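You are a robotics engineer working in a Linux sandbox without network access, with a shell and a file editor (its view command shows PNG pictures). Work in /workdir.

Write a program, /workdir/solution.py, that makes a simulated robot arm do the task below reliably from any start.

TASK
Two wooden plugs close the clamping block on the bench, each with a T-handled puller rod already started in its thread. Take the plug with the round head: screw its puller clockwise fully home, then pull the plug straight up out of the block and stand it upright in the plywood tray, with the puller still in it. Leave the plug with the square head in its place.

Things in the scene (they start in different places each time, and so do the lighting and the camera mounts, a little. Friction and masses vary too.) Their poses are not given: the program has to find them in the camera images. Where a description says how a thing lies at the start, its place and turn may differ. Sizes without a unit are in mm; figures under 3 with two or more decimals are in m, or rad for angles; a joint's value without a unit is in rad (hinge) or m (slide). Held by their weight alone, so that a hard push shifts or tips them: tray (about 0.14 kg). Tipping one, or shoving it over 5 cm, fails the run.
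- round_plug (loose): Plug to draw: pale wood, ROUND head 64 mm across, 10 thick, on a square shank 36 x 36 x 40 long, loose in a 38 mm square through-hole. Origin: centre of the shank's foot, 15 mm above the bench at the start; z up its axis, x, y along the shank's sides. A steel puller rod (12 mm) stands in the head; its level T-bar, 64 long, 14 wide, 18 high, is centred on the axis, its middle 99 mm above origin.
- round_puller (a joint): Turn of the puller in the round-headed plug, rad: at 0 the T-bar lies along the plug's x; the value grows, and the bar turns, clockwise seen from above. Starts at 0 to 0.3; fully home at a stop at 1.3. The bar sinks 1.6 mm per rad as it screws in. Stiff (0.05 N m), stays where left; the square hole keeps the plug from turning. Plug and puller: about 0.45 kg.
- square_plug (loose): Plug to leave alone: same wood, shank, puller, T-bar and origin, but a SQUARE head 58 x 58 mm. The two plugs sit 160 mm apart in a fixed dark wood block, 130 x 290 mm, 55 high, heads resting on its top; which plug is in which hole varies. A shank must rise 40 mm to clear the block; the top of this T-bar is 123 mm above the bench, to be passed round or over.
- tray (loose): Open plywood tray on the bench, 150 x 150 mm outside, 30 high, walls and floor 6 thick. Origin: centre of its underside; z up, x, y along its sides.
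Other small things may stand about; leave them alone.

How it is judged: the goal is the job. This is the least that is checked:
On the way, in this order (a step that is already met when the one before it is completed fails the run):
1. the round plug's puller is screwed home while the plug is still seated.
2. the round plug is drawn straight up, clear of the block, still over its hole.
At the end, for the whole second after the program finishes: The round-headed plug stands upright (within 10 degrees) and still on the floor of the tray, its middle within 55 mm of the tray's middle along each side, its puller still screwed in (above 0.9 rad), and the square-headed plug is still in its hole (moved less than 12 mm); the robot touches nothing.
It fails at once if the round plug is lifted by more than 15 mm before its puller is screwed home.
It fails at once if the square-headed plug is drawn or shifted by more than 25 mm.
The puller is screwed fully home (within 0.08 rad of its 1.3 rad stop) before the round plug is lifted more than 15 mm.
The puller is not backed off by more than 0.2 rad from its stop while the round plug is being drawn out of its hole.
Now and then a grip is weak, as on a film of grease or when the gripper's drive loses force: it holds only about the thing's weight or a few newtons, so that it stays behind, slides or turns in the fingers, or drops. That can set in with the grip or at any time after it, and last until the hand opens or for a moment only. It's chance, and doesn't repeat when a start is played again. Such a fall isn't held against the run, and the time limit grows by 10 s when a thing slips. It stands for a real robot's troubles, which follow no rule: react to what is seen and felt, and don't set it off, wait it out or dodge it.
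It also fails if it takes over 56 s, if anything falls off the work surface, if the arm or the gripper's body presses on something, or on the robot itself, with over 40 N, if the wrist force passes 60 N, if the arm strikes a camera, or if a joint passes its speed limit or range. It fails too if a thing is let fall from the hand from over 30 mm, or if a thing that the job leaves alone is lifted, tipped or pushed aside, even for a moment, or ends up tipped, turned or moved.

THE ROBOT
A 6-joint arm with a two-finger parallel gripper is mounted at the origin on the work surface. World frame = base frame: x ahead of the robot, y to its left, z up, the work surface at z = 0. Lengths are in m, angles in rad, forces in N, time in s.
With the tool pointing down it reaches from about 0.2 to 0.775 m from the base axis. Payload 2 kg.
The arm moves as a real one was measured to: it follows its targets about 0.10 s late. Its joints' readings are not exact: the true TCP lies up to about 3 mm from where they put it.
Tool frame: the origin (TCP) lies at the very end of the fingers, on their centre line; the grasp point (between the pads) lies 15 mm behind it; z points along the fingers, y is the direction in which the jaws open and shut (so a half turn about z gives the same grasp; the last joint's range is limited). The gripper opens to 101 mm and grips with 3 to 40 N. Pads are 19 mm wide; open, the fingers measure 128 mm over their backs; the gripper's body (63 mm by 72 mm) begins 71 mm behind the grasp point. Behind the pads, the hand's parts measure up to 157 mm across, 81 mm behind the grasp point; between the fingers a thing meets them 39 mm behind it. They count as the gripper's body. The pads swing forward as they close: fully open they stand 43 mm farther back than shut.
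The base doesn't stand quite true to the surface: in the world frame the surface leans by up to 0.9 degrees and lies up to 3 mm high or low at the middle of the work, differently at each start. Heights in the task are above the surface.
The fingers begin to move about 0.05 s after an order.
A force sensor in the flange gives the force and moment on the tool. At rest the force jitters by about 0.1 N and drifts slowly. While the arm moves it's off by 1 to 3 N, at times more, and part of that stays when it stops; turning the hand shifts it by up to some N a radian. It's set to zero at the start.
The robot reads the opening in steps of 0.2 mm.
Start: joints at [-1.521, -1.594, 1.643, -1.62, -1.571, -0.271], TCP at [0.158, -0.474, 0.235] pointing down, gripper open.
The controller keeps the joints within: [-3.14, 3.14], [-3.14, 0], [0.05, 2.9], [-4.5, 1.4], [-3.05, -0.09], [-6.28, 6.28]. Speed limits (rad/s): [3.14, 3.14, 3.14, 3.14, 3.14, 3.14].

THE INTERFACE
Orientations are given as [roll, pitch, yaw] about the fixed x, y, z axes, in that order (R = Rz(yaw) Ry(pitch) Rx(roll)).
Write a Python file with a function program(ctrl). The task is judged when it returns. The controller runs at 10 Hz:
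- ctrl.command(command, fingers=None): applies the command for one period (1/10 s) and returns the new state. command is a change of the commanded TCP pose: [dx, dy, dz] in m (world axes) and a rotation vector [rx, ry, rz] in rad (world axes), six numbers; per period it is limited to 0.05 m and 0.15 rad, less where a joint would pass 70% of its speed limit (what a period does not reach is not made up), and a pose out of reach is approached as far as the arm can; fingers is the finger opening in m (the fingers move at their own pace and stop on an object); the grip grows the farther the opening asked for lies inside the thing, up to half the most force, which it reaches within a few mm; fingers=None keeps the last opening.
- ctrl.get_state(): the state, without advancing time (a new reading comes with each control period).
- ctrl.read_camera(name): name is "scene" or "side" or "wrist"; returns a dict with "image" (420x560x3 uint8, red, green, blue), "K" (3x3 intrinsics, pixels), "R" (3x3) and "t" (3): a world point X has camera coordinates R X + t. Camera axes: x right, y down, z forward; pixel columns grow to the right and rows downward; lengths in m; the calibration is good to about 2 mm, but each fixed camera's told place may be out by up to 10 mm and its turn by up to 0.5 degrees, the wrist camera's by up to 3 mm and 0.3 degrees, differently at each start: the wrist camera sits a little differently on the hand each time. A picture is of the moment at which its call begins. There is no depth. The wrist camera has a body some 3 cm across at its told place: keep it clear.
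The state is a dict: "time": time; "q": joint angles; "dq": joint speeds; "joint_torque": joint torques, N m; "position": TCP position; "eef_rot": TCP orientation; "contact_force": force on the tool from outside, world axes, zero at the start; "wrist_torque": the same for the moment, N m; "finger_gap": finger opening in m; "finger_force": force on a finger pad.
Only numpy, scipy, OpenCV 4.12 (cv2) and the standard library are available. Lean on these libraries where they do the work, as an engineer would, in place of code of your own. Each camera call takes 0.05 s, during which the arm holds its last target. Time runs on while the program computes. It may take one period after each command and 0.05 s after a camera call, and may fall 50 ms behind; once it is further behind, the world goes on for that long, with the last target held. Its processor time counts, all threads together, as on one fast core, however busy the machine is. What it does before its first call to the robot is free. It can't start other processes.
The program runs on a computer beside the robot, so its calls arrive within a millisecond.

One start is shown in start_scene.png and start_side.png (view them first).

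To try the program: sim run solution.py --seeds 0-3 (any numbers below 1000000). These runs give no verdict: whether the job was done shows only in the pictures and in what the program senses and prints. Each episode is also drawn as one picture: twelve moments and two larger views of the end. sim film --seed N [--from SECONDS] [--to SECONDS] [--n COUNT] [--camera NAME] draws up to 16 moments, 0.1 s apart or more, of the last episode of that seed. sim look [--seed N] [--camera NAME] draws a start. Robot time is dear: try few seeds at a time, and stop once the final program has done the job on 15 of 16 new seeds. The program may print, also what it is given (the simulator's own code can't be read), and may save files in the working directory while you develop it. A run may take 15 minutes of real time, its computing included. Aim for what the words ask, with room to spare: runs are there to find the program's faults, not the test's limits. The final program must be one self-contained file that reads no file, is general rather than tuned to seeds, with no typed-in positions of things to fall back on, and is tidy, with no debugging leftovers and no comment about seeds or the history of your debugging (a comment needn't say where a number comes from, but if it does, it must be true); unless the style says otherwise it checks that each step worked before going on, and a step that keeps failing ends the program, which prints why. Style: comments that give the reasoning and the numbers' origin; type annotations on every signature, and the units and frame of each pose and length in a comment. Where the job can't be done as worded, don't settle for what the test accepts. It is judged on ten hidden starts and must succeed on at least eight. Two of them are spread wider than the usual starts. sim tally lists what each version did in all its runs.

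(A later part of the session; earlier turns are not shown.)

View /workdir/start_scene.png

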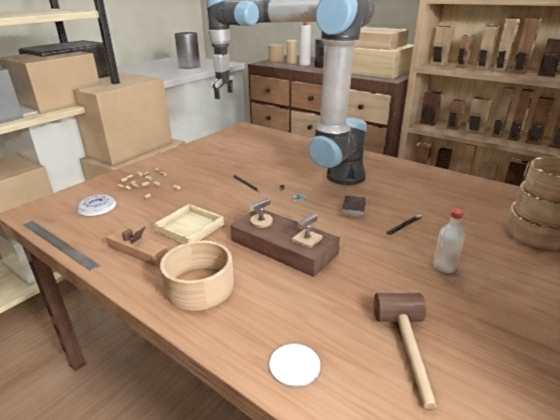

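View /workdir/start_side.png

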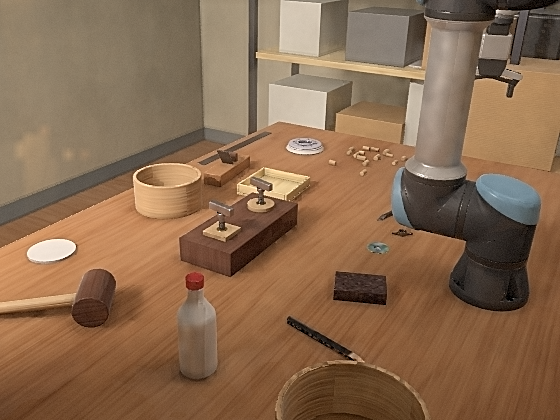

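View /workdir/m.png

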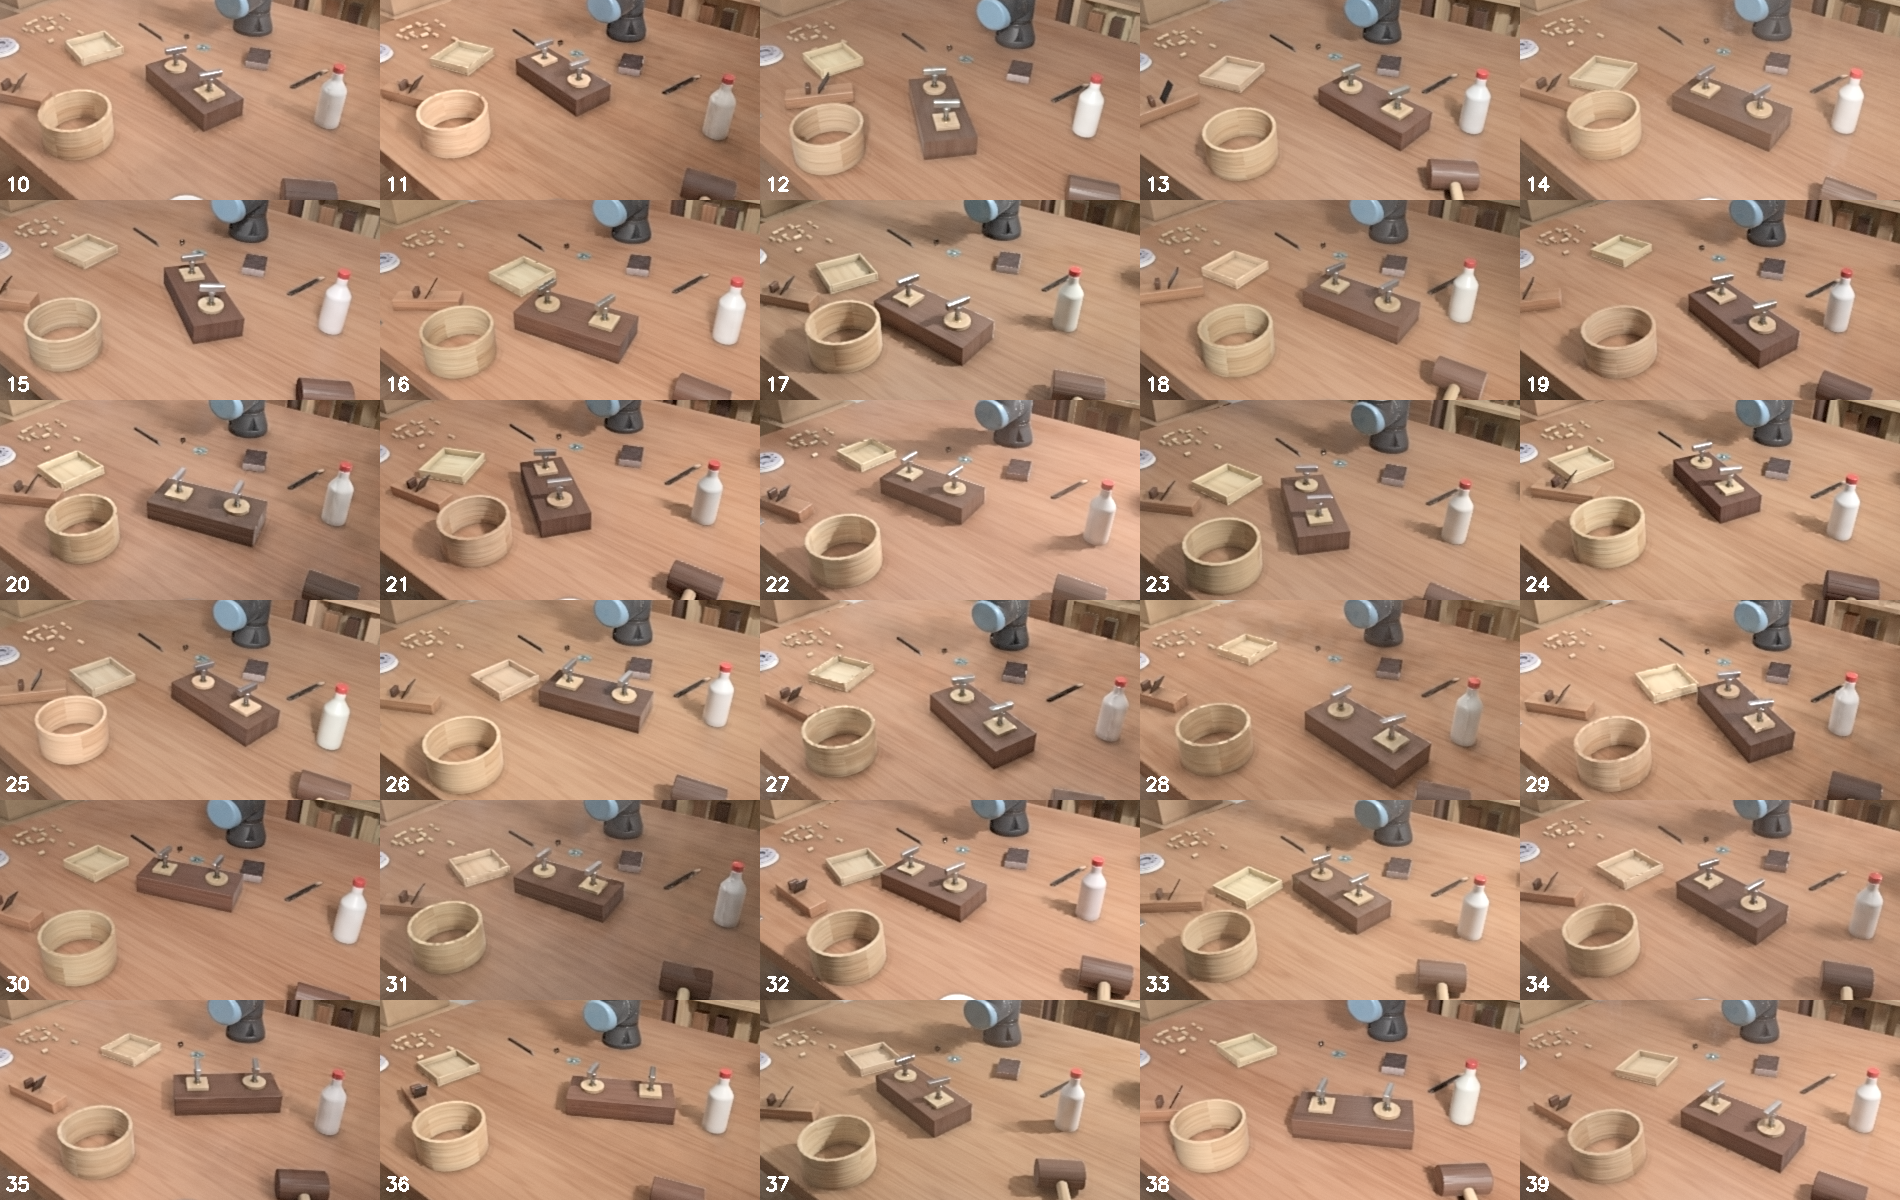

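```bash
cd /workdir; cat > vis.py <<'E'
import numpy as np, cv2
from scipy.spatial.transform import Rotation
from scipy.optimize import least_squares
from scipy.ndimage import map_coordinates
def box(l,w,z0,z1): return np.array([[x*l/2,y*w/2,z] for z in {z0,z1} for x,y in((1,1),(-1,1),(-1,-1),(1,-1))])
def disc(d,z0,z1):
    a=np.linspace(0,2*np.pi,40,endpoint=False)
    return np.array([[d/2*np.cos(t),d/2*np.sin(t),z] for z in {z0,z1} for t in a])
def rz(a): return Rotation.from_euler('z',a)
class View:
    def __init__(s,c):
        s.K,s.R,s.t=c['K'],c['R'],c['t']; s.image=c['image']
        r,g,b=cv2.split(np.log(cv2.GaussianBlur(c['image'].astype(np.float32),(0,0),.7)+8))
        s.ch={'tray':g-r+.1*g,'head':(g-.6*r-.4*b)+.25*g,'steel':(b-r)*.5}
    def project(s,X):
        p=(X@s.R.T+s.t)@s.K.T; return p[...,:2]/p[...,2:]
def match(v,ch,shape,z,yaws,centre,half,cell):
    n=int(2*half/cell); o=np.array(centre[:2])-half
    H=v.K@np.c_[v.R[:,:2]*cell,v.R@np.r_[o,z]+v.t]
    im=cv2.warpPerspective(v.ch[ch],H,(n,n),flags=cv2.INTER_LINEAR|cv2.WARP_INVERSE_MAP,borderMode=cv2.BORDER_REPLICATE)
    im=cv2.GaussianBlur(im,(0,0),1.2)
    gy,gx=np.gradient(im); m=np.hypot(gx,gy)+.006
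    div=-(np.gradient(gx/m,axis=1)+np.gradient(gy/m,axis=0))
    k=int(np.linalg.norm(shape[:,:2],axis=1).max()/cell)+2
    out=[]
    for y in yaws:
        P=cv2.convexHull((rz(y).apply(shape)[:,:2]/cell+k).astype(np.float32))
        big=np.zeros((4*(2*k+1),)*2,np.float32); cv2.fillConvexPoly(big,np.rint(P*4+1.5).astype(np.int32),1)
        out.append(cv2.filter2D(div,-1,cv2.resize(big,None,fx=.25,fy=.25,interpolation=cv2.INTER_AREA))/cv2.arcLength(P,True))
    return np.array(out),o
E
cat > t1.py <<'E'
from vis import *
import glob,pickle,time
rows=[]
for f in sorted(glob.glob('d/s_*')):
    d=pickle.load(open(f,'rb')); v=View(d[2]); t=time.process_time(); row=[]
    for n,ch,sh,z,ys in(('tray','tray',box(.15,.15,0,0),.03,np.arange(0,1.57,.065)),('round','head',disc(.064,0,0),.065,[0]),('sq','head',box(.058,.058,0,0),.065,np.arange(0,1.57,.13)),('bar','steel',box(.064,.016,0,0),.12,np.arange(0,3.14,.13))):
        S,o=match(v,ch,sh,z,ys,(.5,0),.5,.0025); M=S.max(0); row.append(M.copy()); s=''
        for i in range(3):
            y,x=np.unravel_index(M.argmax(),M.shape); s+=' %.2f %s'%(M[y,x],(o+np.array([x,y])*.0025).round(3)); cv2.circle(M,(int(x),int(y)),20,0,-1)
        print(n,s)
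    print(time.process_time()-t)
E
python3 t1.py
```

```text
tray  0.85 [ 0.44 -0.14] 0.50 [ 0.  -0.5] 0.40 [ 0.498 -0.155]
round  0.85 [0.612 0.012] 0.69 [0.618 0.175] 0.68 [0.22 0.2 ]
sq  0.78 [0.62  0.175] 0.67 [0.618 0.012] 0.60 [0.22 0.2 ]
bar  0.83 [0.615 0.012] 0.80 [0.62  0.172] 0.58 [ 0.25 -0.26]
0.3899322099999999
tray  0.86 [ 0.545 -0.182] 0.38 [0.51  0.175] 0.37 [0.032 0.315]
round  0.86 [0.503 0.16 ] 0.65 [0.402 0.288] 0.50 [0.22  0.202]
sq  0.75 [0.405 0.29 ] 0.74 [0.505 0.162] 0.47 [ 0.512 -0.122]
bar  0.81 [0.405 0.288] 0.80 [0.505 0.16 ] 0.64 [ 0.473 -0.4  ]
0.392196129
tray  0.78 [ 0.548 -0.288] 0.39 [0.518 0.04 ] 0.38 [0.045 0.292]
round  0.78 [0.525 0.032] 0.77 [0.49 0.19] 0.62 [0.202 0.2  ]
sq  0.84 [0.525 0.032] 0.63 [0.488 0.192] 0.62 [0.202 0.2  ]
bar  0.81 [0.525 0.032] 0.79 [0.49  0.192] 0.61 [ 0.59  -0.298]
0.37014022000000013
tray  0.88 [ 0.515 -0.182] 0.40 [ 0.455 -0.178] 0.38 [ 0.25 -0.29]
round  0.86 [0.558 0.13 ] 0.53 [0.202 0.198] 0.52 [0.568 0.29 ]
sq  0.72 [0.568 0.292] 0.69 [0.56  0.128] 0.54 [0.202 0.2  ]
bar  0.82 [0.558 0.128] 0.81 [0.565 0.29 ] 0.63 [ 0.47 -0.4 ]
0.35398372999999994
tray  0.80 [ 0.53  -0.208] 0.38 [ 0.48  -0.215] 0.36 [ 0.22  -0.105]
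round  0.86 [0.462 0.125] 0.64 [0.402 0.277] 0.54 [0.21 0.2 ]
sq  0.74 [0.402 0.277] 0.72 [0.46  0.125] 0.56 [0.21  0.202]
bar  0.80 [0.46  0.125] 0.78 [0.402 0.275] 0.60 [0.302 0.263]
0.37242101000000005
tray  0.86 [ 0.45  -0.252] 0.46 [0.    0.498] 0.38 [ 0.065 -0.305]
round  0.81 [0.518 0.055] 0.80 [0.508 0.215] 0.63 [0.228 0.198]
sq  0.86 [0.518 0.052] 0.66 [0.508 0.215] 0.55 [0.225 0.198]
bar  0.80 [0.508 0.213] 0.79 [0.518 0.052] 0.71 [0.4   0.375]
0.35721833000000025
```

```bash
cd /workdir; cat > core.py <<'E'
from __future__ import annotations

from dataclasses import dataclass
from itertools import permutations
from typing import Any, Callable, Sequence

import cv2
import numpy as np
from scipy.ndimage import map_coordinates
from scipy.optimize import least_squares
from scipy.spatial.transform import Rotation

Array = np.ndarray
UP = np.array([0.0, 0.0, 1.0])


class StepFailed(Exception):
    """A step did not work and trying again will not help."""


@dataclass
class Pose:
    p: Array  # origin, m
    r: Rotation

    def __mul__(self, other: Pose) -> Pose:
        return Pose(self.apply(other.p), self.r * other.r)

    def inv(self) -> Pose:
        return Pose(-self.r.inv().apply(self.p), self.r.inv())

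    def apply(self, points: Array) -> Array:
        return self.r.apply(points) + self.p

    def shifted(self, by: Array) -> Pose:
        return Pose(self.p + by, self.r)

    @property
    def yaw(self) -> float:
        x = self.r.apply([1.0, 0.0, 0.0])
        return float(np.arctan2(x[1], x[0]))


def about_z(angle: float) -> Rotation:
    return Rotation.from_rotvec(UP * angle)


def pointing_down(yaw: float, tilt: float = 0.0) -> Rotation:
    return Rotation.from_euler("xyz", [np.pi, -tilt, yaw])


def nearest(angle: float, to: float, period: float) -> float:
    return to + (angle - to + period / 2) % period - period / 2


def box(length: float, width: float, *heights: float) -> Array:
    return np.array([[x * length / 2, y * width / 2, z] for z in heights for x in (-1, 1) for y in (-1, 1)])


def disc(diameter: float, *heights: float) -> Array:
    angles = np.linspace(0, 2 * np.pi, 48, endpoint=False)
    return np.array([[diameter / 2 * np.cos(a), diameter / 2 * np.sin(a), z] for z in heights for a in angles])


BAR = ("steel", box(0.064, 0.014, -0.009, 0.009))
HEAD = ("head", disc(0.064, -0.048, -0.058))
RIM = ("tray", box(0.15, 0.15, 0.0, 0.03))


class View:
    def __init__(self, shot: dict[str, Array], tool: Pose) -> None:
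        self.K, self.R, self.t, self.tool = shot["K"], shot["R"], shot["t"], tool
        r, g, b = cv2.split(np.log(cv2.GaussianBlur(shot["image"].astype(np.float32), (0, 0), 0.7) + 8))
        self.channel = {"tray": 1.1 * g - r, "head": 1.25 * g - 0.6 * r - 0.4 * b, "steel": 0.5 * (b - r)}

    def project(self, points: Array) -> Array:
        uvw = (points @ self.R.T + self.t) @ self.K.T
        return uvw[..., :2] / uvw[..., 2:]


def outline_scores(view, channel, shape, z, yaws, centre, half, cell=0.0025):
    n = int(2 * half / cell)
    corner = centre[:2] - half
    to_image = view.K @ np.c_[view.R[:, :2] * cell, view.R @ np.r_[corner, z] + view.t]
    plan = cv2.warpPerspective(view.channel[channel], to_image, (n, n), borderMode=cv2.BORDER_REPLICATE,
                               flags=cv2.INTER_LINEAR | cv2.WARP_INVERSE_MAP)
    gy, gx = np.gradient(cv2.GaussianBlur(plan, (0, 0), 1.2))
    size = np.hypot(gx, gy) + 0.006
    inflow = -np.gradient(gx / size, axis=1) - np.gradient(gy / size, axis=0)
    k = int(np.linalg.norm(shape[:, :2], axis=1).max() / cell) + 2
    scores = []
    for yaw in yaws:
        hull = cv2.convexHull((about_z(yaw).apply(shape)[:, :2] / cell + k).astype(np.float32))
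        fine = cv2.fillConvexPoly(np.zeros((8 * k + 4, 8 * k + 4), np.float32), np.rint(4 * hull + 1.5).astype(np.int32), 1)
        stamp = cv2.resize(fine, None, fx=0.25, fy=0.25, interpolation=cv2.INTER_AREA)
        scores.append(cv2.filter2D(inflow, -1, stamp) / cv2.arcLength(hull, True))
    return np.max(scores, axis=0), np.asarray(yaws)[np.argmax(scores, axis=0)]


def peaks(score, count):
    score = score.copy()
    found = []
    for _ in range(count):
        col, row = cv2.minMaxLoc(score)[3]
        found.append((row, col))
        cv2.circle(score, (col, row), 16, -1, -1)
    return found


def find_edges(view, part, pose, reach):
    channel, corners = part
    pixels = view.project(pose.apply(corners))
    hull = cv2.convexHull(pixels.astype(np.float32), returnPoints=False).ravel()
    points, normals = [], []
    for i, j in zip(hull, np.roll(hull, -1)):
        side = pixels[j] - pixels[i]
        length = np.linalg.norm(side)
        count = min(int(length / 3 + 0.7), 30)
        for share in (np.arange(count) + 0.5) / max(count, 1):
            points.append(corners[i] + share * (corners[j] - corners[i]))
            normals.append([side[1] / length, -side[0] / length])
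    points, normals = np.array(points), np.array(normals)
    start = view.project(pose.apply(points))
    steps = np.arange(-reach, reach + 0.1, 0.25)
    def sample(offset):
        at = start[:, None] + (steps[:, None] + offset) * normals[:, None]
        return map_coordinates(view.channel[channel], [at[..., 1], at[..., 0]], order=1, mode="nearest")
    drop = sample(-0.75) + sample(-1.25) - sample(0.75) - sample(1.25)
    best = np.argmax(drop * (1 - 0.5 * (steps / reach) ** 2), axis=1)
    clear = (drop[np.arange(len(best)), best] > 0.03) & (np.abs(steps[best]) < reach)
    return points, normals, start + steps[best, None] * normals, clear


def fit(views, parts, pose_in, spread, reaches=(10, 5, 3)):
    spread = np.asarray(spread)
    x = np.zeros(len(spread))
    for reach in reaches:
        edges = [[np.concatenate(c) for c in zip(*(find_edges(v, part, pose_in(x * spread, v), reach) for part in parts))] for v in views]
        def misfit(x):
            return np.concatenate([np.sum((v.project(pose_in(x * spread, v).apply(pts)) - seen) * n, axis=1)[ok]
                                   for v, (pts, n, seen, ok) in zip(views, edges)])
        x = least_squares(lambda x: np.r_[misfit(x), 0.3 * x], x, loss="cauchy", f_scale=reach / 5, max_nfev=12).x
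    return x * spread, np.sum(np.abs(misfit(x)) < 1.2) / sum(len(e[0]) for e in edges)


class Arm:
    def __init__(self, ctrl: Any) -> None:
        self.ctrl = ctrl
        self.state = ctrl.get_state()
        self.target = self.pose

    @property
    def pose(self) -> Pose:
        return Pose(np.array(self.state["position"]), Rotation.from_euler("xyz", self.state["eef_rot"]))

    def step(self, goal=None, fingers=None):
        goal = goal or self.target
        change = np.r_[goal.p - self.target.p, (goal.r * self.target.r.inv()).as_rotvec()]
        self.state = self.ctrl.command(change, fingers)
        self.target = goal

    def wait(self, periods, fingers=None):
        for _ in range(periods):
            self.step(fingers=fingers)

    def move(self, goal, speed=0.45, fingers=None):
        start = self.target
        shift, turn = goal.p - start.p, (goal.r * start.r.inv()).as_rotvec()
        n = int(np.pi / 2 * 10 * max(np.linalg.norm(shift) / speed, np.linalg.norm(turn) / 1.35)) + 3
        for share in (1 - np.cos(np.linspace(0, np.pi, n + 1)[1:])) / 2:
            self.step(Pose(start.p + share * shift, Rotation.from_rotvec(share * turn) * start.r), fingers)

    def look(self):
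        self.wait(2)
        return View(self.ctrl.read_camera("wrist"), self.pose)


def survey(view):
    centre, half, cell = np.array([0.5, 0.0]), 0.5, 0.0025
    at = lambda c, z: np.r_[centre - half + cell * np.array(c[::-1]), z]
    score, yaw = outline_scores(view, "tray", RIM[1], 0.03, np.arange(0, 1.57, 0.065), centre, half)
    c = peaks(score, 1)[0]
    tray = Pose(at(c, 0), about_z(yaw[c])); print('tray', score[c], tray.p)
    rnd, _ = outline_scores(view, "head", HEAD[1], 0.065, [0.0], centre, half)
    sq, _ = outline_scores(view, "head", box(.058, .058, 0), 0.065, np.arange(0, 1.57, 0.13), centre, half)
    bar, yaw = outline_scores(view, "steel", box(.064, .016, 0), 0.12, np.arange(0, 3.14, 0.13), centre, half)
    cells = peaks(np.maximum(rnd, sq) + bar, 4)
    pairs = [(rnd[a] + sq[b] + bar[a] + bar[b], a, b) for a, b in permutations(cells, 2) if abs(np.linalg.norm(at(a, 0) - at(b, 0)) - .16) < .012]
    print(pairs)
    _, a, b = max(pairs)
    return tray, Pose(at(a, .114), about_z(yaw[a])), at(b, .114)
E
cat > rec.py <<'E'

import pickle as _pk, time as _tm
np.set_printoptions(precision=4, suppress=True, linewidth=200)
class _Rec:
    def __init__(s, c): s.c=c; s.log=[]; s.shots=[]
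    def get_state(s): return s.c.get_state()
    def command(s, cmd, fingers=None):
        if '_hook' in globals(): fingers=_hook(s,cmd,fingers)
        st=s.c.command(cmd,fingers); s.log.append(dict(st,cmd=np.array(cmd),fingers=fingers)); return st
    def read_camera(s,n):
        st=s.c.get_state(); c=s.c.read_camera(n); s.shots.append(dict(c,name=n,state=st)); return c
_program=program
def program(ctrl):
    r=_Rec(ctrl)
    try: _program(r)
    finally:
        name='d/r_%d.pkl'%(abs(r.shots[0]['t'][0])*1e7); print('REC',name)
        _pk.dump((r.log,r.shots),open(name,'wb'))
E
cat > v1.py <<'E'

def program(ctrl):
    arm=Arm(ctrl)
    arm.move(Pose(np.array([.48,0,.56]),pointing_down(0,.26)))
    v=arm.look(); tray,plug,sq=survey(v)
    cam=v.tool.inv().apply(-v.R.T@v.t)
    def over(p,z,yaw,tilt=.3):
        r=pointing_down(yaw,tilt); return Pose(np.r_[p[:2],z]-r.apply(cam),r)
    arm.move(over(tray.p,.42,0)); v=arm.look()
    x,q=fit([v],[RIM],lambda x,v:Pose(tray.p+x[:3],about_z(x[3])*tray.r),[.01,.01,.005,.1]); print('tray',x,q); tray=Pose(tray.p+x[:3],about_z(x[3])*tray.r)
    yaw=nearest(plug.yaw,0,np.pi); V=[]
    for y in (yaw-1.2*np.sign(yaw),yaw):
        arm.move(over(plug.p,.34,y)); V.append(arm.look())
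        for parts in ([HEAD],[BAR],[HEAD,BAR]):
            x,q=fit(V[-1:],parts,lambda x,v:Pose(plug.p+x[:3],about_z(x[3])*plug.r),[.01,.01,.005,.1]); print('plug',x,q)
    x,q=fit(V,[HEAD,BAR],lambda x,v:Pose(plug.p+x[:3]-v.tool.r.apply([x[4],x[5],0]),about_z(x[3])*plug.r),[.01,.01,.005,.1,.003,.003]); print('both',x,q,arm.state['time'])
    p=plug.p+x[:3]; yaw+=x[3]
    d=sq-plug.p; zero=nearest(np.arctan2(d[1],d[0]),yaw+.15,np.pi/2); print('start turn',zero-yaw,'home',zero-1.3)
    g=Pose(p-.018*UP,pointing_down(yaw))
    arm.move(g.shifted(.04*UP),fingers=.05); arm.look(); arm.move(g,.1); arm.look()
    arm.wait(10,0.); arm.look()
    y=yaw; t0=arm.state['wrist_torque'][2]
    while y>zero-1.55 and abs(arm.state['wrist_torque'][2]-t0)<.25:
        y-=.06 if y>zero-1.15 else .015
        arm.step(Pose(g.p-UP*.0016*(yaw-y),pointing_down(y)))
    arm.wait(3)
    for k in range(5):
        y+=.015; arm.step(Pose(arm.target.p,pointing_down(y)))
    arm.look()
    arm.move(arm.target.shifted(.055*UP),.06); arm.look()
    arm.move(arm.target.shifted(.075*UP),.2)
    arm.move(Pose(np.r_[tray.p[:2],arm.target.p[2]],arm.target.r),.25); arm.look()
    arm.move(Pose(tray.p+UP*(.006+.097-.018+.012),arm.target.r),.2); arm.look()
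    f0=arm.state['contact_force'][2]
    for k in range(30):
        arm.step(arm.target.shifted(-.001*UP))
        if arm.state['contact_force'][2]-f0>3: break
    arm.wait(3); arm.wait(8,.06); arm.move(arm.target.shifted(.06*UP),.2); arm.move(over(tray.p,.34,y),fingers=.1); arm.look()
E
cat > show.py <<'E'
import sys,pickle,numpy as np,cv2
np.set_printoptions(precision=3,suppress=True,linewidth=200,sign=' ')
log,shots=pickle.load(open(sys.argv[1],'rb'))
a,b=map(float,sys.argv[2:4])
for s in log:
    if a<=s['time']<=b: print('%5.2f'%s['time'],'%6.1f %6.1f %6.1f'%tuple(s['position']*1e3),'yaw %6.3f'%s['eef_rot'][2],'F %5.1f %5.1f %5.1f'%tuple(s['contact_force']),'T %5.2f %5.2f %6.3f'%tuple(s['wrist_torque']),'gap %.1f ff %.1f'%(s['finger_gap']*1e3,s['finger_force']))
I=[cv2.putText(s['image'][...,::-1].copy(),'%d t=%.1f'%(i,s['state']['time']),(5,410),0,.7,(0,255,0),2) for i,s in enumerate(shots)]
if len(sys.argv)>4: I=I[slice(*map(int,sys.argv[4].split(':')))]
I=I[:16]
while len(I)%4: I.append(I[0]*0)
cv2.imwrite('m.png',cv2.resize(np.vstack([np.hstack(I[i:i+4]) for i in range(0,len(I),4)]),None,fx=.8,fy=.8,interpolation=cv2.INTER_AREA))
E
cat core.py v1.py rec.py > dev.py; sim run dev.py --seeds 26 | tee o.txt; python3 show.py $(grep -o 'd/r_.*pkl' o.txt) 11 60
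```

View /workdir/m.png

```text
seed 26: ran (28.34 s, 0.34 s of it while the program computed)
  peaks (forces smoothed over 0.04 s; joint_speed as a share of its limit): {'wrist_N': 10.95, 'joint_speed': 0.67}
  printed:
    tray 0.826441 [ 0.535  -0.1425  0.    ]
    [(np.float32(3.1058502), (229, 195), (292, 181)), (np.float32(3.2385035), (292, 181), (229, 195))]
    tray [-0.0033 -0.0031  0.      0.0132] 1.0
    plug [ 0.0016  0.0041  0.0002 -0.0157] 0.8541666666666666
    plug [ 0.0017  0.0041 -0.0072 -0.0544] 0.5769230769230769
    plug [ 0.0016  0.0041 -0.0011 -0.0586] 0.6590909090909091
    plug [-0.0001  0.0001  0.001  -0.0346] 0.8541666666666666
    plug [ 0.0002  0.0003 -0.0082 -0.0631] 0.6794871794871795
    plug [-0.0002  0.0001 -0.0001 -0.0587] 0.6742857142857143
    both [ 0.0036  0.0008  0.0006 -0.0587  0.004  -0.0002] 0.6609686609686609 8.6917
    start turn 0.14732266248603287 home -1.0813310541260583
    REC d/r_23290.pkl
seed 26 drawn, picture: /workdir/pics/film_8_26.png
1 run
11.04  456.1  230.8   96.6 yaw  0.071 F   0.2   0.4   0.1 T  0.03 -0.03 -0.023 gap 19.6 ff 0.0
11.14  456.2  230.7   96.7 yaw  0.071 F  -0.3  -0.2   1.8 T -0.29  0.12 -0.053 gap 13.4 ff 17.3
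11.24  456.2  230.7   96.7 yaw  0.071 F  -0.2   0.4   2.3 T -0.26  0.10 -0.034 gap 13.4 ff 17.3
11.34  456.2  230.7   96.7 yaw  0.071 F  -0.5   0.2   2.4 T -0.26  0.09 -0.025 gap 13.4 ff 17.3
11.44  456.2  230.7   96.7 yaw  0.071 F  -0.5  -0.1   2.1 T -0.28  0.11 -0.027 gap 13.4 ff 17.3
11.54  456.2  230.7   96.7 yaw  0.071 F  -0.3   0.2   2.3 T -0.27  0.12 -0.038 gap 13.4 ff 17.3
11.64  456.2  230.7   96.7 yaw  0.071 F  -0.4   0.2   2.2 T -0.28  0.11 -0.035 gap 13.4 ff 17.3
11.74  456.2  230.7   96.7 yaw  0.071 F  -0.2   0.2   2.1 T -0.28  0.11 -0.040 gap 13.4 ff 17.3
11.84  456.2  230.7   96.7 yaw  0.071 F  -0.4   0.1   2.3 T -0.27  0.13 -0.018 gap 13.4 ff 17.3
11.94  456.2  230.7   96.7 yaw  0.071 F  -0.4   0.2   2.3 T -0.28  0.12 -0.048 gap 13.4 ff 17.3
12.09  456.2  230.8   96.7 yaw  0.055 F   0.1   0.3   2.3 T -0.10  0.03  0.016 gap 13.4 ff 17.3
12.19  456.3  230.8   96.7 yaw  0.003 F   0.4   1.0   2.4 T -0.08  0.02  0.034 gap 13.4 ff 17.4
12.29  456.3  230.8   96.6 yaw -0.056 F  -0.5   0.4   2.7 T -0.14  0.04  0.035 gap 13.4 ff 17.4
12.39  456.3  230.8   96.5 yaw -0.116 F  -0.7  -0.3   2.2 T -0.17  0.04  0.040 gap 13.4 ff 17.4
12.49  456.3  230.8   96.4 yaw -0.176 F  -0.2  -0.7   2.7 T -0.25  0.06  0.028 gap 13.4 ff 17.4
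12.59  456.3  230.7   96.3 yaw -0.236 F  -0.7  -1.0   4.1 T -0.29  0.10  0.036 gap 13.4 ff 17.4
12.69  456.3  230.7   96.2 yaw -0.296 F  -1.2  -1.2   2.9 T -0.33  0.13  0.028 gap 13.4 ff 17.4
12.79  456.2  230.7   96.1 yaw -0.356 F  -0.4  -0.6   3.6 T -0.37  0.14  0.043 gap 13.4 ff 17.4
12.89  456.2  230.7   96.0 yaw -0.416 F  -1.0  -0.9   3.0 T -0.41  0.16  0.066 gap 13.4 ff 17.5
12.99  456.2  230.7   95.9 yaw -0.476 F  -0.8  -0.8   3.1 T -0.45  0.18  0.046 gap 13.4 ff 17.5
13.09  456.2  230.7   95.8 yaw -0.536 F  -0.8  -1.2   3.8 T -0.52  0.23  0.039 gap 13.4 ff 17.5
13.19  456.2  230.6   95.7 yaw -0.596 F  -0.7  -0.4   3.4 T -0.55  0.27  0.020 gap 13.4 ff 17.5
13.29  456.2  230.6   95.6 yaw -0.656 F  -0.9  -1.0   3.1 T -0.58  0.30  0.053 gap 13.4 ff 17.5
13.39  456.2  230.6   95.5 yaw -0.716 F  -1.1  -1.8   4.0 T -0.62  0.36  0.054 gap 13.4 ff 17.5
13.49  456.2  230.6   95.4 yaw -0.776 F  -1.0  -1.0   4.4 T -0.64  0.39  0.054 gap 13.4 ff 17.5
13.59  456.2  230.6   95.3 yaw -0.836 F  -1.4  -1.6   4.1 T -0.69  0.45  0.040 gap 13.4 ff 17.6
13.69  456.2  230.6   95.3 yaw -0.896 F  -2.1  -2.6   3.7 T -0.73  0.48  0.059 gap 13.4 ff 17.6
13.79  456.2  230.6   95.2 yaw -0.943 F  -1.3  -2.0   4.0 T -0.76  0.52  0.032 gap 13.4 ff 17.6
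13.89  456.2  230.6   95.1 yaw -0.964 F  -1.3  -2.0   4.2 T -0.75  0.53  0.054 gap 13.4 ff 17.6
13.99  456.2  230.6   95.1 yaw -0.980 F  -1.9  -1.8   4.3 T -0.74  0.55  0.052 gap 13.4 ff 17.6
14.09  456.2  230.6   95.1 yaw -0.995 F  -1.9  -1.8   4.4 T -0.77  0.56  0.040 gap 13.4 ff 17.6
14.19  456.2  230.6   95.1 yaw -1.010 F  -1.5  -1.9   4.4 T -0.77  0.57  0.028 gap 13.4 ff 17.6
14.29  456.2  230.6   95.0 yaw -1.025 F  -1.6  -1.8   3.6 T -0.79  0.56  0.027 gap 13.4 ff 17.6
14.39  456.2  230.6   95.0 yaw -1.040 F  -1.7  -1.9   4.2 T -0.80  0.57  0.041 gap 13.4 ff 17.6
14.49  456.2  230.6   95.0 yaw -1.055 F  -2.4  -2.5   4.5 T -0.80  0.61  0.059 gap 13.4 ff 17.6
14.59  456.2  230.6   95.0 yaw -1.070 F  -2.4  -2.3   4.7 T -0.79  0.61  0.064 gap 13.4 ff 17.6
14.69  456.1  230.6   94.9 yaw -1.085 F  -2.0  -2.4   4.3 T -0.81  0.62  0.042 gap 13.4 ff 17.6
14.79  456.1  230.6   94.9 yaw -1.100 F  -2.0  -2.5   4.6 T -0.80  0.63  0.046 gap 13.4 ff 17.6
14.89  456.1  230.6   94.9 yaw -1.115 F  -2.5  -2.6   4.1 T -0.83  0.64  0.056 gap 13.4 ff 17.7
14.99  456.1  230.6   94.9 yaw -1.130 F  -2.0  -2.2   5.0 T -0.77  0.70  0.176 gap 13.4 ff 17.7
15.09  456.1  230.5   94.9 yaw -1.145 F  -3.2  -3.6   6.4 T -1.16  1.08  0.287 gap 13.4 ff 18.1
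15.19  456.1  230.5   94.9 yaw -1.156 F  -3.7  -3.4   6.6 T -1.16  1.04  0.431 gap 13.4 ff 18.9
15.29  456.1  230.5   94.9 yaw -1.158 F  -3.0  -3.5   6.0 T -1.17  1.04  0.447 gap 13.4 ff 19.2
15.39  456.1  230.5   94.9 yaw -1.158 F  -3.3  -3.1   6.5 T -1.16  1.03  0.461 gap 13.4 ff 19.2
15.49  456.1  230.5   94.9 yaw -1.154 F  -3.2  -3.2   6.9 T -1.17  1.05  0.408 gap 13.4 ff 18.6
15.59  456.1  230.5   94.9 yaw -1.141 F  -3.4  -3.3   6.5 T -1.24  1.05  0.145 gap 13.4 ff 17.9
15.69  456.2  230.5   94.9 yaw -1.127 F  -2.3  -2.8   5.9 T -1.04  0.72 -0.034 gap 13.4 ff 17.8
15.79  456.2  230.6   94.9 yaw -1.112 F  -1.3  -2.6   3.6 T -0.69  0.26 -0.020 gap 13.4 ff 17.6
15.89  456.3  230.7   94.9 yaw -1.097 F  -0.3  -0.6   3.1 T -0.24  0.01 -0.047 gap 13.4 ff 17.5
15.99  456.3  230.8   94.9 yaw -1.086 F  -0.2   0.4   2.8 T -0.14 -0.06 -0.062 gap 13.4 ff 17.4
16.09  456.3  230.8   94.9 yaw -1.084 F   0.1   0.0   2.4 T -0.14 -0.04 -0.052 gap 13.4 ff 17.4
16.24  456.3  230.8   94.9 yaw -1.084 F   0.9   0.2  -0.3 T -0.02 -0.36 -0.021 gap 13.4 ff 17.2
16.34  455.9  230.7   95.2 yaw -1.084 F   0.2   0.4  -4.3 T  0.01  0.07 -0.023 gap 13.3 ff 17.5
16.44  455.8  230.7   96.5 yaw -1.084 F   0.4   0.9  -4.0 T  0.01 -0.03 -0.031 gap 13.3 ff 17.6
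16.54  455.8  230.7   98.9 yaw -1.084 F  -0.4  -0.1  -4.4 T -0.03 -0.02 -0.005 gap 13.3 ff 17.6
16.64  455.8  230.7  102.0 yaw -1.084 F  -0.2   0.5  -3.9 T -0.01 -0.04 -0.005 gap 13.3 ff 17.6
16.74  455.8  230.7  105.8 yaw -1.084 F  -0.3  -0.3  -5.3 T  0.00 -0.04  0.018 gap 13.3 ff 17.6
16.84  455.8  230.7  110.1 yaw -1.084 F  -0.4  -0.1  -4.9 T -0.02 -0.02 -0.014 gap 13.3 ff 17.6
16.94  455.8  230.7  114.9 yaw -1.084 F  -0.6   0.1  -4.1 T -0.01 -0.03 -0.010 gap 13.3 ff 17.6
17.04  455.8  230.7  119.8 yaw -1.084 F   0.1   0.1  -3.5 T -0.01 -0.03 -0.005 gap 13.3 ff 17.6
17.14  455.8  230.7  124.9 yaw -1.084 F   0.5   0.3  -4.2 T -0.02 -0.05 -0.013 gap 13.3 ff 17.6
17.24  455.9  230.7  129.8 yaw -1.084 F  -0.0   0.4  -4.2 T  0.01 -0.02 -0.004 gap 13.3 ff 17.6
17.34  455.9  230.7  134.5 yaw -1.084 F   0.6  -0.5  -4.4 T -0.01 -0.04 -0.026 gap 13.3 ff 17.6
17.44  455.9  230.7  138.7 yaw -1.084 F   0.3  -0.1  -4.4 T -0.02 -0.05 -0.014 gap 13.3 ff 17.6
17.54  455.9  230.7  142.4 yaw -1.084 F  -0.1  -0.0  -4.7 T -0.01 -0.04 -0.015 gap 13.3 ff 17.6
17.64  455.9  230.7  145.3 yaw -1.084 F  -0.2  -0.1  -4.6 T -0.01 -0.05 -0.002 gap 13.3 ff 17.6
17.74  455.9  230.7  147.5 yaw -1.084 F  -0.2  -0.5  -4.6 T -0.01 -0.04 -0.013 gap 13.3 ff 17.6
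17.84  455.9  230.7  148.8 yaw -1.084 F   0.0   0.2  -5.0 T -0.04 -0.05 -0.003 gap 13.3 ff 17.6
17.94  455.9  230.7  149.2 yaw -1.084 F   0.3   0.3  -4.9 T -0.02 -0.05 -0.014 gap 13.3 ff 17.6
18.04  455.9  230.7  149.3 yaw -1.084 F   0.2   0.4  -4.7 T -0.01 -0.04 -0.004 gap 13.3 ff 17.6
18.19  455.8  230.7  150.0 yaw -1.084 F  -0.1   0.4  -5.8 T -0.02 -0.06 -0.008 gap 13.3 ff 17.6
18.29  455.7  230.7  153.7 yaw -1.084 F  -0.7  -0.6  -5.0 T -0.01 -0.03 -0.025 gap 13.3 ff 17.6
18.39  455.7  230.7  162.2 yaw -1.084 F   0.3   0.6  -5.1 T -0.01 -0.03 -0.009 gap 13.3 ff 17.6
18.49  455.8  230.7  174.3 yaw -1.084 F  -0.5   0.6  -5.9 T  0.00 -0.03 -0.021 gap 13.3 ff 17.6
18.59  456.0  230.8  188.4 yaw -1.084 F  -0.1   0.3  -5.4 T -0.01 -0.04 -0.013 gap 13.3 ff 17.6
18.69  456.0  230.8  202.2 yaw -1.084 F  -0.3   1.5  -4.5 T -0.00 -0.03 -0.007 gap 13.3 ff 17.6
18.79  456.1  230.8  213.7 yaw -1.084 F   0.3   0.2  -3.9 T  0.02 -0.04 -0.006 gap 13.3 ff 17.6
18.89  456.1  230.8  221.1 yaw -1.084 F   0.5   0.1  -3.9 T  0.02 -0.03 -0.000 gap 13.3 ff 17.6
18.99  456.1  230.5  223.9 yaw -1.084 F  -0.4   0.5  -4.1 T  0.02 -0.03 -0.003 gap 13.3 ff 17.6
19.09  456.3  228.7  224.3 yaw -1.083 F  -0.1   0.7  -4.6 T  0.05 -0.03 -0.017 gap 13.3 ff 17.6
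19.19  457.1  224.6  224.3 yaw -1.083 F   0.6   0.3  -4.3 T  0.07 -0.01 -0.006 gap 13.3 ff 17.6
19.29  458.4  218.1  224.3 yaw -1.083 F   0.1  -0.1  -3.6 T  0.07 -0.01 -0.025 gap 13.3 ff 17.6
19.39  460.3  209.2  224.3 yaw -1.083 F   0.2   0.1  -4.0 T  0.06 -0.02 -0.016 gap 13.3 ff 17.6
19.49  462.5  198.0  224.3 yaw -1.083 F  -0.1   1.6  -4.8 T  0.05 -0.01 -0.021 gap 13.3 ff 17.6
19.59  465.2  184.7  224.3 yaw -1.083 F   0.2   1.0  -3.7 T  0.07 -0.02 -0.004 gap 13.3 ff 17.6
19.69  468.3  169.6  224.3 yaw -1.083 F  -0.5   1.4  -3.9 T  0.04 -0.03 -0.015 gap 13.3 ff 17.6
19.79  471.7  152.7  224.3 yaw -1.083 F   0.3   0.6  -5.3 T  0.03 -0.02 -0.012 gap 13.3 ff 17.6
19.89  475.4  134.3  224.3 yaw -1.084 F  -0.0  -0.3  -4.6 T  0.02 -0.03 -0.011 gap 13.3 ff 17.6
19.99  479.4  114.7  224.3 yaw -1.084 F   0.5   0.9  -3.4 T  0.03 -0.02 -0.017 gap 13.3 ff 17.6
20.09  483.6   94.1  224.3 yaw -1.084 F   0.0   0.2  -3.3 T  0.03 -0.04 -0.008 gap 13.3 ff 17.6
20.19  487.9   72.8  224.3 yaw -1.084 F   0.4   0.1  -2.9 T  0.01 -0.01 -0.006 gap 13.3 ff 17.6
20.29  492.2   51.1  224.3 yaw -1.084 F   1.2   0.0  -3.9 T  0.01 -0.03 -0.002 gap 13.3 ff 17.6
20.39  496.6   29.3  224.3 yaw -1.084 F   0.3  -0.1  -4.3 T -0.01 -0.04 -0.011 gap 13.3 ff 17.6
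20.49  501.0    7.7  224.3 yaw -1.084 F  -0.9   0.1  -3.4 T -0.01 -0.04 -0.027 gap 13.3 ff 17.6
20.59  505.2  -13.5  224.3 yaw -1.084 F   0.1   0.6  -4.8 T -0.02 -0.05 -0.020 gap 13.3 ff 17.6
20.69  509.3  -33.9  224.3 yaw -1.084 F  -0.3   0.5  -4.3 T -0.02 -0.02 -0.020 gap 13.3 ff 17.6
20.79  513.2  -53.3  224.3 yaw -1.084 F   0.3  -0.2  -5.4 T -0.04 -0.04 -0.032 gap 13.3 ff 17.6
20.89  516.8  -71.4  224.3 yaw -1.084 F   0.7  -0.6  -4.7 T -0.05 -0.05 -0.016 gap 13.3 ff 17.6
20.99  520.1  -87.9  224.3 yaw -1.084 F  -0.1   0.0  -4.3 T -0.05 -0.05 -0.004 gap 13.3 ff 17.6
21.09  523.0 -102.7  224.3 yaw -1.084 F  -0.2   0.2  -4.6 T -0.05 -0.03 -0.018 gap 13.3 ff 17.6
21.19  525.6 -115.5  224.2 yaw -1.084 F  -0.3   0.0  -3.8 T -0.06 -0.02 -0.009 gap 13.3 ff 17.6
21.29  527.7 -126.1  224.2 yaw -1.084 F  -0.5   1.0  -4.4 T -0.08 -0.03  0.001 gap 13.3 ff 17.6
21.39  529.3 -134.5  224.2 yaw -1.084 F  -0.3   0.9  -4.2 T -0.08 -0.04 -0.016 gap 13.3 ff 17.6
21.49  530.5 -140.5  224.2 yaw -1.084 F   0.4   0.5  -5.0 T -0.07 -0.03 -0.022 gap 13.3 ff 17.6
21.59  531.2 -144.0  224.2 yaw -1.084 F  -0.3  -0.1  -4.7 T -0.07 -0.04 -0.024 gap 13.3 ff 17.6
21.69  531.5 -145.3  224.2 yaw -1.084 F   0.7   0.4  -4.6 T -0.06 -0.03 -0.018 gap 13.3 ff 17.6
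21.79  531.5 -145.5  224.2 yaw -1.084 F   0.2   0.7  -4.6 T -0.01 -0.05  0.006 gap 13.3 ff 17.6
21.94  531.6 -145.5  223.8 yaw -1.084 F   0.2   0.6  -3.6 T -0.01 -0.04 -0.007 gap 13.3 ff 17.6
22.04  531.6 -145.5  221.3 yaw -1.084 F   0.4  -0.0  -3.0 T -0.01 -0.03  0.000 gap 13.3 ff 17.6
22.14  531.7 -145.6  215.5 yaw -1.084 F   0.1   0.3  -3.6 T -0.01 -0.02 -0.004 gap 13.3 ff 17.6
22.24  531.7 -145.6  206.5 yaw -1.084 F  -0.7   0.4  -3.0 T -0.00 -0.01 -0.031 gap 13.3 ff 17.6
22.34  531.7 -145.6  194.9 yaw -1.084 F   0.5   0.6  -4.3 T -0.01 -0.01 -0.015 gap 13.3 ff 17.6
22.44  531.7 -145.6  181.2 yaw -1.084 F  -1.1   0.7  -3.0 T -0.00 -0.02  0.002 gap 13.3 ff 17.6
22.54  531.7 -145.5  166.3 yaw -1.084 F  -0.4   0.3  -4.3 T -0.02 -0.04 -0.011 gap 13.3 ff 17.6
22.64  531.6 -145.5  151.0 yaw -1.084 F  -0.1   0.8  -4.8 T  0.00 -0.00 -0.008 gap 13.3 ff 17.6
22.74  531.6 -145.5  136.4 yaw -1.084 F  -0.6  -1.3  -4.1 T -0.00 -0.01  0.002 gap 13.3 ff 17.6
22.84  531.5 -145.5  123.1 yaw -1.084 F  -1.6   0.5  -3.8 T -0.01  0.00 -0.002 gap 13.3 ff 17.6
22.94  531.4 -145.4  112.1 yaw -1.084 F   0.1  -0.4  -4.6 T  0.01  0.00 -0.008 gap 13.3 ff 17.6
23.04  531.4 -145.4  103.8 yaw -1.084 F  -0.3   0.6  -3.8 T -0.00 -0.01  0.000 gap 13.3 ff 17.6
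23.14  531.4 -145.4   98.8 yaw -1.084 F  -0.4   0.1  -3.6 T -0.01 -0.00  0.007 gap 13.3 ff 17.6
23.24  531.4 -145.4   96.9 yaw -1.084 F  -0.1   0.2  -4.1 T -0.00 -0.00 -0.010 gap 13.3 ff 17.6
23.34  531.5 -145.4   96.7 yaw -1.084 F  -0.1   0.0  -3.8 T -0.01 -0.02 -0.009 gap 13.3 ff 17.6
23.49  531.5 -145.5   96.4 yaw -1.084 F  -0.2  -0.1  -3.3 T -0.02 -0.01 -0.008 gap 13.3 ff 17.6
23.59  531.5 -145.5   95.6 yaw -1.084 F   0.4   0.5  -3.7 T  0.01 -0.00 -0.026 gap 13.3 ff 17.6
23.69  531.5 -145.5   94.6 yaw -1.084 F   0.8   0.0  -3.7 T -0.00 -0.04 -0.013 gap 13.3 ff 17.6
23.79  531.5 -145.5   93.6 yaw -1.084 F   0.2   0.2  -4.1 T -0.01 -0.01 -0.008 gap 13.3 ff 17.6
23.89  531.5 -145.5   92.6 yaw -1.084 F   0.2   0.6  -4.1 T -0.01 -0.02 -0.023 gap 13.3 ff 17.6
23.99  531.5 -145.5   91.6 yaw -1.084 F   0.2   0.3  -4.1 T -0.00 -0.02 -0.009 gap 13.3 ff 17.6
24.09  531.5 -145.5   90.6 yaw -1.084 F   0.2   0.4  -3.6 T  0.01  0.00 -0.007 gap 13.3 ff 17.6
24.19  531.5 -145.5   89.6 yaw -1.084 F   0.7  -0.1  -3.5 T -0.00 -0.02 -0.013 gap 13.3 ff 17.6
24.29  531.5 -145.5   88.6 yaw -1.084 F  -0.0   0.3  -3.3 T -0.00 -0.02 -0.025 gap 13.3 ff 17.6
24.39  531.5 -145.5   87.7 yaw -1.084 F  -1.3   1.3   5.7 T  0.33  0.59 -0.018 gap 13.3 ff 18.8
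24.49  531.8 -145.6   87.6 yaw -1.084 F  -3.1   2.1  10.9 T  0.64  1.29 -0.042 gap 13.3 ff 19.6
24.59  531.8 -145.6   87.6 yaw -1.084 F  -3.1   1.8  10.6 T  0.64  1.31 -0.036 gap 13.3 ff 19.6
24.69  531.8 -145.6   87.6 yaw -1.084 F  -3.4   2.0  10.5 T  0.64  1.34 -0.025 gap 13.3 ff 19.6
24.79  531.8 -145.6   87.3 yaw -1.084 F  -0.2  -0.1   0.1 T  0.01 -0.01  0.004 gap 18.3 ff 0.0
24.89  531.7 -145.6   87.1 yaw -1.084 F   0.1   0.2   0.1 T  0.01 -0.00  0.003 gap 31.1 ff 0.0
24.99  531.7 -145.6   87.0 yaw -1.084 F  -0.0  -0.2   0.4 T  0.02  0.01 -0.011 gap 43.8 ff 0.0
25.09  531.7 -145.6   87.0 yaw -1.084 F   0.1   0.2   0.5 T  0.01  0.00 -0.005 gap 56.4 ff 0.0
25.19  531.7 -145.6   87.0 yaw -1.084 F   0.3   0.0   0.7 T  0.00  0.01 -0.006 gap 60.0 ff 0.0
25.29  531.7 -145.6   87.0 yaw -1.084 F  -0.0   0.0   0.5 T  0.02  0.02  0.007 gap 60.0 ff 0.0
25.39  531.7 -145.6   87.0 yaw -1.084 F  -0.1  -0.1   0.3 T  0.00  0.02  0.007 gap 60.0 ff 0.0
25.49  531.7 -145.6   87.0 yaw -1.084 F  -0.2   0.1   0.4 T  0.03  0.00  0.004 gap 60.0 ff 0.0
25.59  531.6 -145.5   87.7 yaw -1.084 F  -0.4   0.1   0.0 T  0.01 -0.01 -0.006 gap 60.0 ff 0.0
25.69  531.6 -145.5   91.6 yaw -1.084 F   0.5   0.5  -0.9 T  0.00 -0.01 -0.007 gap 60.0 ff 0.0
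25.79  531.6 -145.5  100.1 yaw -1.084 F   0.1   0.4  -1.1 T -0.01 -0.05 -0.015 gap 60.0 ff 0.0
25.89  531.7 -145.6  112.0 yaw -1.084 F  -0.5  -0.3  -0.9 T -0.00 -0.03 -0.008 gap 60.0 ff 0.0
25.99  531.8 -145.6  124.9 yaw -1.084 F  -0.5   0.4  -0.6 T -0.01 -0.03 -0.000 gap 60.0 ff 0.0
26.09  531.9 -145.7  136.2 yaw -1.084 F  -0.2  -0.7  -0.2 T -0.01 -0.05 -0.011 gap 60.0 ff 0.0
26.19  531.9 -145.7  143.7 yaw -1.084 F   0.0   0.2   0.2 T  0.00 -0.02 -0.016 gap 60.0 ff 0.0
26.29  531.6 -145.2  146.6 yaw -1.084 F  -0.0  -0.3  -0.1 T -0.05 -0.02 -0.016 gap 65.1 ff 0.0
26.39  530.4 -142.5  146.9 yaw -1.084 F   0.0  -1.2   0.1 T -0.06 -0.04  0.008 gap 77.7 ff 0.0
26.49  527.8 -136.5  146.9 yaw -1.084 F   0.8  -0.5   0.8 T  0.06  0.02 -0.003 gap 89.3 ff 0.0
26.59  524.3 -128.4  147.0 yaw -1.083 F   0.8   0.4   0.2 T  0.23  0.11 -0.018 gap 97.6 ff 0.0
26.69  520.9 -120.5  147.2 yaw -1.083 F   0.2   0.5  -0.1 T  0.41  0.19  0.006 gap 100.0 ff 0.0
26.79  518.5 -115.0  147.3 yaw -1.083 F  -0.8   0.4   0.0 T  0.53  0.27 -0.006 gap 100.0 ff 0.0
26.89  517.5 -112.8  147.5 yaw -1.083 F  -0.0   0.1   0.2 T  0.52  0.25  0.012 gap 100.0 ff 0.0
26.99  517.5 -112.7  147.5 yaw -1.083 F   0.2  -0.4   0.0 T  0.45  0.23  0.002 gap 100.0 ff 0.0
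```

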